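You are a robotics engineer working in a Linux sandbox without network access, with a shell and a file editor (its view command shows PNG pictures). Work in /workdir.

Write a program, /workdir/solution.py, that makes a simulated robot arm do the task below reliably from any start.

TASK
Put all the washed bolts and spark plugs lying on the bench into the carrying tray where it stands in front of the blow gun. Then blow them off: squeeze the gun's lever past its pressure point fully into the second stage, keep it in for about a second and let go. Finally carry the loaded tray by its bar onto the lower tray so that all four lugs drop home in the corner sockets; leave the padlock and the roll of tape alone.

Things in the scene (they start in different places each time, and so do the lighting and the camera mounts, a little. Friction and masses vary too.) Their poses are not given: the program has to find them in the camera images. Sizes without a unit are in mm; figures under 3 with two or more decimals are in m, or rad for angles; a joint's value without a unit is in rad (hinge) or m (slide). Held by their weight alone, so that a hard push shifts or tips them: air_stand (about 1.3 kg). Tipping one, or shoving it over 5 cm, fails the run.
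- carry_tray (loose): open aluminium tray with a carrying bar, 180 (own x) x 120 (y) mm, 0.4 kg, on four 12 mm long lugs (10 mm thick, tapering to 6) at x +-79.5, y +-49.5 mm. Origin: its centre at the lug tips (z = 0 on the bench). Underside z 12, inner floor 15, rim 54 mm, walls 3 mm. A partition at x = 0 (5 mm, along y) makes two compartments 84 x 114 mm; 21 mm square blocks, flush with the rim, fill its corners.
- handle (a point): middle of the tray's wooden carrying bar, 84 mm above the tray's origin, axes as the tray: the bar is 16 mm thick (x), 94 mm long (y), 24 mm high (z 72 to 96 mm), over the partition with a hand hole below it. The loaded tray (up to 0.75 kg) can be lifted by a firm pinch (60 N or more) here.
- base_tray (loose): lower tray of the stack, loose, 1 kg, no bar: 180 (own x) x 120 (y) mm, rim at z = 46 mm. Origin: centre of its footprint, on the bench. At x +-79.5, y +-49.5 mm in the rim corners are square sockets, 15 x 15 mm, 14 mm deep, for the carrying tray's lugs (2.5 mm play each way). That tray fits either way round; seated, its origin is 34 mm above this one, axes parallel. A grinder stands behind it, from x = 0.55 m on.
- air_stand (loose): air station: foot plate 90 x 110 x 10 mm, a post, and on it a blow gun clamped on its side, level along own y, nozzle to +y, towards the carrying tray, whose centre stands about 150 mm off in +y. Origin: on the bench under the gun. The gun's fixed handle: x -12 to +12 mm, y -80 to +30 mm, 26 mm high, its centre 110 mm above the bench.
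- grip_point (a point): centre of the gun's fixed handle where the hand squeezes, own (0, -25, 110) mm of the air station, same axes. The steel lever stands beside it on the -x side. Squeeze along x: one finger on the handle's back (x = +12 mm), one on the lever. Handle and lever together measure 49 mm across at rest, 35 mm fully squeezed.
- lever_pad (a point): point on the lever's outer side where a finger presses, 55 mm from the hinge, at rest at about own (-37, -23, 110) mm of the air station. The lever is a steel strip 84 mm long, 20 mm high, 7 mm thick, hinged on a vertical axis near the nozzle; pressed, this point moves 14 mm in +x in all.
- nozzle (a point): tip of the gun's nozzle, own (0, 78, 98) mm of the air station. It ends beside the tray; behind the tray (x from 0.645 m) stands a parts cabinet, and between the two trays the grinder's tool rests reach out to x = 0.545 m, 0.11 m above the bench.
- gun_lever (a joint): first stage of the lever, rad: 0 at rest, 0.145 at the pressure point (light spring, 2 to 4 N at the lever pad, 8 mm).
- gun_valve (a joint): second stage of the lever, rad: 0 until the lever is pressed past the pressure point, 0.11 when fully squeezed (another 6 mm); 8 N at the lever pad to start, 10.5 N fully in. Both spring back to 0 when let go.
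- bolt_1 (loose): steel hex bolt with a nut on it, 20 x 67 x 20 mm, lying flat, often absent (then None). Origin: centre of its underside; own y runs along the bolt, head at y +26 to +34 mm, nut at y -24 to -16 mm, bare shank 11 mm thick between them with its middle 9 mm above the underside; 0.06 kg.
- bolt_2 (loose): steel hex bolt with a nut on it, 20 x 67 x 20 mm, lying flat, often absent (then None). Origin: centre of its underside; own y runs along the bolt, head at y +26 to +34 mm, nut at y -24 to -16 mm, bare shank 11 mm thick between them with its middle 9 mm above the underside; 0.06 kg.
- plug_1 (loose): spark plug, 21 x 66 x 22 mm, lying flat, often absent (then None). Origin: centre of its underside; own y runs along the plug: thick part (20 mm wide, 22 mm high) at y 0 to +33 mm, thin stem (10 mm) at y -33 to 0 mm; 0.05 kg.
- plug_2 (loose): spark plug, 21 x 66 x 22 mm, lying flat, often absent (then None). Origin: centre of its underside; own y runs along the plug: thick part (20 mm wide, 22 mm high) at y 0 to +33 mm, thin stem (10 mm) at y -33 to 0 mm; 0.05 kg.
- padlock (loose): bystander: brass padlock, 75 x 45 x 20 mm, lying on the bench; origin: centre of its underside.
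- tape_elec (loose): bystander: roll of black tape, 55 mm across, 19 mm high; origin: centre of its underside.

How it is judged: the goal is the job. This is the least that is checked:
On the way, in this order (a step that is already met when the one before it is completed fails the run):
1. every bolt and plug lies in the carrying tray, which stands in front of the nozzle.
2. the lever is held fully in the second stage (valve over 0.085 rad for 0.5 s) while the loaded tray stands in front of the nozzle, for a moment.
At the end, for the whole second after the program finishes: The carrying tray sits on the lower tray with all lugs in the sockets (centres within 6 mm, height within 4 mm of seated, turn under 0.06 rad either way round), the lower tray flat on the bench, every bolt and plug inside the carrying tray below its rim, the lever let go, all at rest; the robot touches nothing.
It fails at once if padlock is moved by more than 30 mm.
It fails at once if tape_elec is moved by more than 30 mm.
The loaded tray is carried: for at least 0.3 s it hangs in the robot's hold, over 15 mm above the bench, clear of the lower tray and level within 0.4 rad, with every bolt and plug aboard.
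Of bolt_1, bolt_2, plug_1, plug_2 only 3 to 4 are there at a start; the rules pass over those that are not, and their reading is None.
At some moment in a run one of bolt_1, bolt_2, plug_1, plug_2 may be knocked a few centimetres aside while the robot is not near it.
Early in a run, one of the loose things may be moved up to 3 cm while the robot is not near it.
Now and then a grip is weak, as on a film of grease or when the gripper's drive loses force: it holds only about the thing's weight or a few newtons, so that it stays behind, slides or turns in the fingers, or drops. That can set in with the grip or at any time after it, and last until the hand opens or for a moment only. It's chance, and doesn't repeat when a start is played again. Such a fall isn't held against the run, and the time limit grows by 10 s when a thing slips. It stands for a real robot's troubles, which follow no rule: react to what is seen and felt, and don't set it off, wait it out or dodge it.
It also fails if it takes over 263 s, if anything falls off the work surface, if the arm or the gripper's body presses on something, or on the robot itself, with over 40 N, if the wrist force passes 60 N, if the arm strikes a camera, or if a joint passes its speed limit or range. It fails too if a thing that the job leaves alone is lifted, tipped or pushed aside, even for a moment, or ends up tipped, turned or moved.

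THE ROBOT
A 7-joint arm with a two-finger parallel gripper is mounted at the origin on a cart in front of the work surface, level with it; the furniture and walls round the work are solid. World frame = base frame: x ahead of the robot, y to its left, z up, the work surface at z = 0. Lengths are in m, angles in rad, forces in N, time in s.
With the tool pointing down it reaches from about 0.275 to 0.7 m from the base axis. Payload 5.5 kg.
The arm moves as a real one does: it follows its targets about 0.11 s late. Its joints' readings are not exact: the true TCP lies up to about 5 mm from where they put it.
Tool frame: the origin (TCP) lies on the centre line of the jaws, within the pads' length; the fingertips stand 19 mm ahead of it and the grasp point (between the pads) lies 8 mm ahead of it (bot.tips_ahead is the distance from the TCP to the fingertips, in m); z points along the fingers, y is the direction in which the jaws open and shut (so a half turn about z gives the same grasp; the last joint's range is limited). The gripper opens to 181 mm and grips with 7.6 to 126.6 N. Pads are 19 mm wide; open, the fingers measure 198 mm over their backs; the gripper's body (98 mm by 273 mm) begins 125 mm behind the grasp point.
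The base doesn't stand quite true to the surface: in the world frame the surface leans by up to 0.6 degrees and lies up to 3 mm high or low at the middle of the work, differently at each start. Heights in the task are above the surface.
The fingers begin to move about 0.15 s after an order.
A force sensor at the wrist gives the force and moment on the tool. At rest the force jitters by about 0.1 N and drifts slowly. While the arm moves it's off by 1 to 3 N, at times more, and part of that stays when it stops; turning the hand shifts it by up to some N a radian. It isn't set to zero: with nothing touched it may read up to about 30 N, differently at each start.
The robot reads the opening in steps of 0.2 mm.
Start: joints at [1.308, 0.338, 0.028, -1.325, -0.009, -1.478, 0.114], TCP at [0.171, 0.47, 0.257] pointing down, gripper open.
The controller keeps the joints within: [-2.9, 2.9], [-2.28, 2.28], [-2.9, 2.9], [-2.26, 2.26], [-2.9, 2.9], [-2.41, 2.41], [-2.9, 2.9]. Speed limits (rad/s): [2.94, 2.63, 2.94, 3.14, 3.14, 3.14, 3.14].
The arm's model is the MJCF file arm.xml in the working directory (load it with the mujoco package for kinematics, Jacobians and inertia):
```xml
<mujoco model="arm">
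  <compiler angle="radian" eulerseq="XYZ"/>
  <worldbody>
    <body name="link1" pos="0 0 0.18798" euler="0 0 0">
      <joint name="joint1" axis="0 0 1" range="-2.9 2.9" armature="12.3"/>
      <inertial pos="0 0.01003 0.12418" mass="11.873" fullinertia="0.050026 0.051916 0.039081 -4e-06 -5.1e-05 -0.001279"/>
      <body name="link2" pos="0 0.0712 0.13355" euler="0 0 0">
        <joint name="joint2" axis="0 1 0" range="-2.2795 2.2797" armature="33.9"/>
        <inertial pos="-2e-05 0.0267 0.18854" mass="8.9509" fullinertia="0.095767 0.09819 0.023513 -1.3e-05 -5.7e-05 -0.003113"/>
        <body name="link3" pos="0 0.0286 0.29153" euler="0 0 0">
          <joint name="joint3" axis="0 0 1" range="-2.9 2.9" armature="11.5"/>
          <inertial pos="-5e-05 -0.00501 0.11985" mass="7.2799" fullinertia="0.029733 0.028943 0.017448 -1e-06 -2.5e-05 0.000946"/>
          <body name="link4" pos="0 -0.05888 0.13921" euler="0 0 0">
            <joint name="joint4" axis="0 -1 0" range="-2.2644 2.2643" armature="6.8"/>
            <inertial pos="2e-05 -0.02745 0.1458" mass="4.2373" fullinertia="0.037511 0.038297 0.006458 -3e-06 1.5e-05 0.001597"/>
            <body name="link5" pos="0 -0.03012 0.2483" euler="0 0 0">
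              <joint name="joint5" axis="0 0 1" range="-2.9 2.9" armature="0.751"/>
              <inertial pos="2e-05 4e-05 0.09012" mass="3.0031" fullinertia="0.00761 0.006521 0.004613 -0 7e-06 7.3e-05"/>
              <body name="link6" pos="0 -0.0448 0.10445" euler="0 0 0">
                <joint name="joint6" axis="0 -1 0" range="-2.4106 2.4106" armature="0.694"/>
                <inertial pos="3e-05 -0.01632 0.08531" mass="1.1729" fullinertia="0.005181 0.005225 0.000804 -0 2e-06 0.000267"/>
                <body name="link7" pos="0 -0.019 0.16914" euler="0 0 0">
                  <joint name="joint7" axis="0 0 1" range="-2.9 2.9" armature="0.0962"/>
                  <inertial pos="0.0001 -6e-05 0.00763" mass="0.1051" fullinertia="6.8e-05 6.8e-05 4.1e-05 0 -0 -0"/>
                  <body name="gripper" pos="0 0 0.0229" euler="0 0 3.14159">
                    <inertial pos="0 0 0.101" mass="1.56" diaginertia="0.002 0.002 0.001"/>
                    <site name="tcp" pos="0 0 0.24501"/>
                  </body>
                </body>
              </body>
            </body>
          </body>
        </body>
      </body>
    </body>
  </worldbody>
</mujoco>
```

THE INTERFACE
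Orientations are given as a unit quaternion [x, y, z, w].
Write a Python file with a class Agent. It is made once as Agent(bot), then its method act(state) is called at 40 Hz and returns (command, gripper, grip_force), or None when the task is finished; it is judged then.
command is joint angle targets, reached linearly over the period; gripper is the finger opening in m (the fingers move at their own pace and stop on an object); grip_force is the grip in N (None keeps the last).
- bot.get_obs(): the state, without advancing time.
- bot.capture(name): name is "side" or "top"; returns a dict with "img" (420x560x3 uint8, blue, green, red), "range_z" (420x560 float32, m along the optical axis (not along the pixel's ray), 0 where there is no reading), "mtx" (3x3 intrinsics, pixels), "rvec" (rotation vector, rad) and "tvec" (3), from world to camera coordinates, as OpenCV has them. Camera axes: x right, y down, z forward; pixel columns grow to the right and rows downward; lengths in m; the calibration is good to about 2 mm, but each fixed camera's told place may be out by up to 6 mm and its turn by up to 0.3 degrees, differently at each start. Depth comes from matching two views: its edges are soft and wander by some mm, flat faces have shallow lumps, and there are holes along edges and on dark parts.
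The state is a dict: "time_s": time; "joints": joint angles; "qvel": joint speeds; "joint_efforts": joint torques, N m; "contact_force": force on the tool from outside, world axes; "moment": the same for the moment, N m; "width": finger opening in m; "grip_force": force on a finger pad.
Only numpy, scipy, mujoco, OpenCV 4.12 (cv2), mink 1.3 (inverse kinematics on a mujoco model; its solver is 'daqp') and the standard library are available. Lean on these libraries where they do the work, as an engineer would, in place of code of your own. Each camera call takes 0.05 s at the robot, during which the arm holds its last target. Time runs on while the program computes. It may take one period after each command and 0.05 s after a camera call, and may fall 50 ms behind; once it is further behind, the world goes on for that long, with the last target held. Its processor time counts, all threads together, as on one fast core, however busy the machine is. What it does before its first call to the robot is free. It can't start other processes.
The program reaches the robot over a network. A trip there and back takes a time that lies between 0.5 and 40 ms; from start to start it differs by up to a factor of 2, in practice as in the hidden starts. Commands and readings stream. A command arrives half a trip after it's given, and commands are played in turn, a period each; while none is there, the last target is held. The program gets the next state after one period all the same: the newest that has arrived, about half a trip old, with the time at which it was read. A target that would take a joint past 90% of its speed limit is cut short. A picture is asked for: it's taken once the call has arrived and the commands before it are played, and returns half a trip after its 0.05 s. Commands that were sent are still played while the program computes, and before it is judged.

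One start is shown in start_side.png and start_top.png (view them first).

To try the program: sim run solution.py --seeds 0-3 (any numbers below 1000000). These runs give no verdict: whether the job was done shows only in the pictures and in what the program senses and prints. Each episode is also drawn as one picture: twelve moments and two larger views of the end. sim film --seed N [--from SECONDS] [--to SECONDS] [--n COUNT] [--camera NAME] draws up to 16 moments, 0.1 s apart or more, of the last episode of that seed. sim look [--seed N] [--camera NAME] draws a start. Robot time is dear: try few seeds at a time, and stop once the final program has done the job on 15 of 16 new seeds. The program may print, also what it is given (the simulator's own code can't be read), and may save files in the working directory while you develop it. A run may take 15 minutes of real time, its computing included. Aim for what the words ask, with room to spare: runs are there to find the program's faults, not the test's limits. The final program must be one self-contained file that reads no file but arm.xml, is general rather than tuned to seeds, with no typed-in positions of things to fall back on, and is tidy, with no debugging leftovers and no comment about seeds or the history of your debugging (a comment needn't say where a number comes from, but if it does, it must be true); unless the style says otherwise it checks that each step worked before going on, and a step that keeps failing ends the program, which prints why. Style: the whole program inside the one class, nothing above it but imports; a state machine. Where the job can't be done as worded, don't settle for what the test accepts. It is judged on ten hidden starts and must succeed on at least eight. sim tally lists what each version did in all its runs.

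```bash
cd /workdir; ls -la; sim --help; nproc; python -V
```

View /workdir/start_side.png

View /workdir/start_top.png

```text
total 624
drwxr-xr-x  3 agent agent   4096 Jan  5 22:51 .
drwxr-xr-x 23 root  root    4096 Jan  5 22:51 ..
-rw-r--r--  1 agent agent   2426 Jan  1  1970 arm.xml
drwxr-xr-x  2 agent agent   4096 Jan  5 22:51 pics
-rw-r--r--  1 agent agent 345422 Jan  1  1970 start_side.png
-rw-r--r--  1 agent agent 272620 Jan  1  1970 start_top.png
usage: sim [-h] {run,look,film,tally} ...

positional arguments:
  {run,look,film,tally}

options:
  -h, --help            show this help message and exit
4
Python 3.13.15
```

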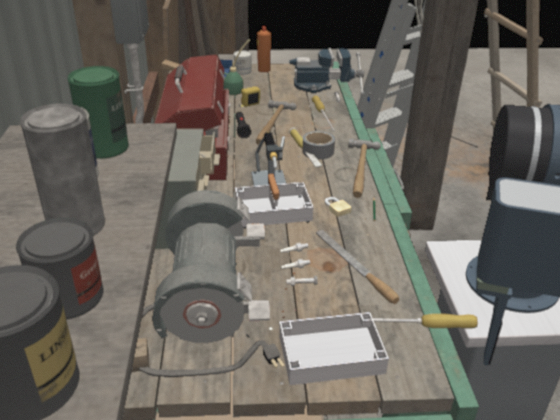

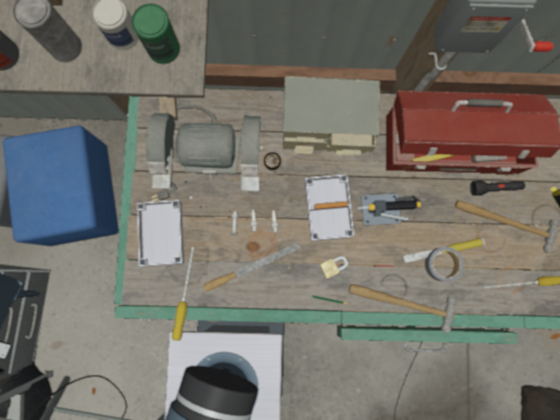

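```bash
cd /workdir; ls -la . pics; for c in run look film tally; do sim $c --help; done; sim tally; python -c "import matplotlib; print('mpl')"; pip list 2>/dev/null
```

```text
.:
total 624
drwxr-xr-x  3 agent agent   4096 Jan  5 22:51 .
drwxr-xr-x 23 root  root    4096 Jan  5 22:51 ..
-rw-r--r--  1 agent agent   2426 Jan  1  1970 arm.xml
drwxr-xr-x  2 agent agent   4096 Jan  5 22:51 pics
-rw-r--r--  1 agent agent 345422 Jan  1  1970 start_side.png
-rw-r--r--  1 agent agent 272620 Jan  1  1970 start_top.png

pics:
total 8
drwxr-xr-x 2 agent agent 4096 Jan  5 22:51 .
drwxr-xr-x 3 agent agent 4096 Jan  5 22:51 ..
usage: sim run [-h] [--seeds SEEDS] [--film] program

positional arguments:
  program

options:
  -h, --help     show this help message and exit
  --seeds SEEDS
  --film
usage: sim look [-h] [--seed SEED] [--camera CAMERA]

options:
  -h, --help       show this help message and exit
  --seed SEED
  --camera CAMERA
usage: sim film [-h] [--seed SEED] [--from START] [--to STOP] [--n N]
                [--camera CAMERA]

options:
  -h, --help       show this help message and exit
  --seed SEED
  --from START
  --to STOP
  --n N
  --camera CAMERA
usage: sim tally [-h] [program]

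positional arguments:
  program

options:
  -h, --help  show this help message and exit
no runs yet
Traceback (most recent call last):
  File "<string>", line 1, in <module>
    import matplotlib; print('mpl')
    ^^^^^^^^^^^^^^^^^
ModuleNotFoundError: No module named 'matplotlib'
```

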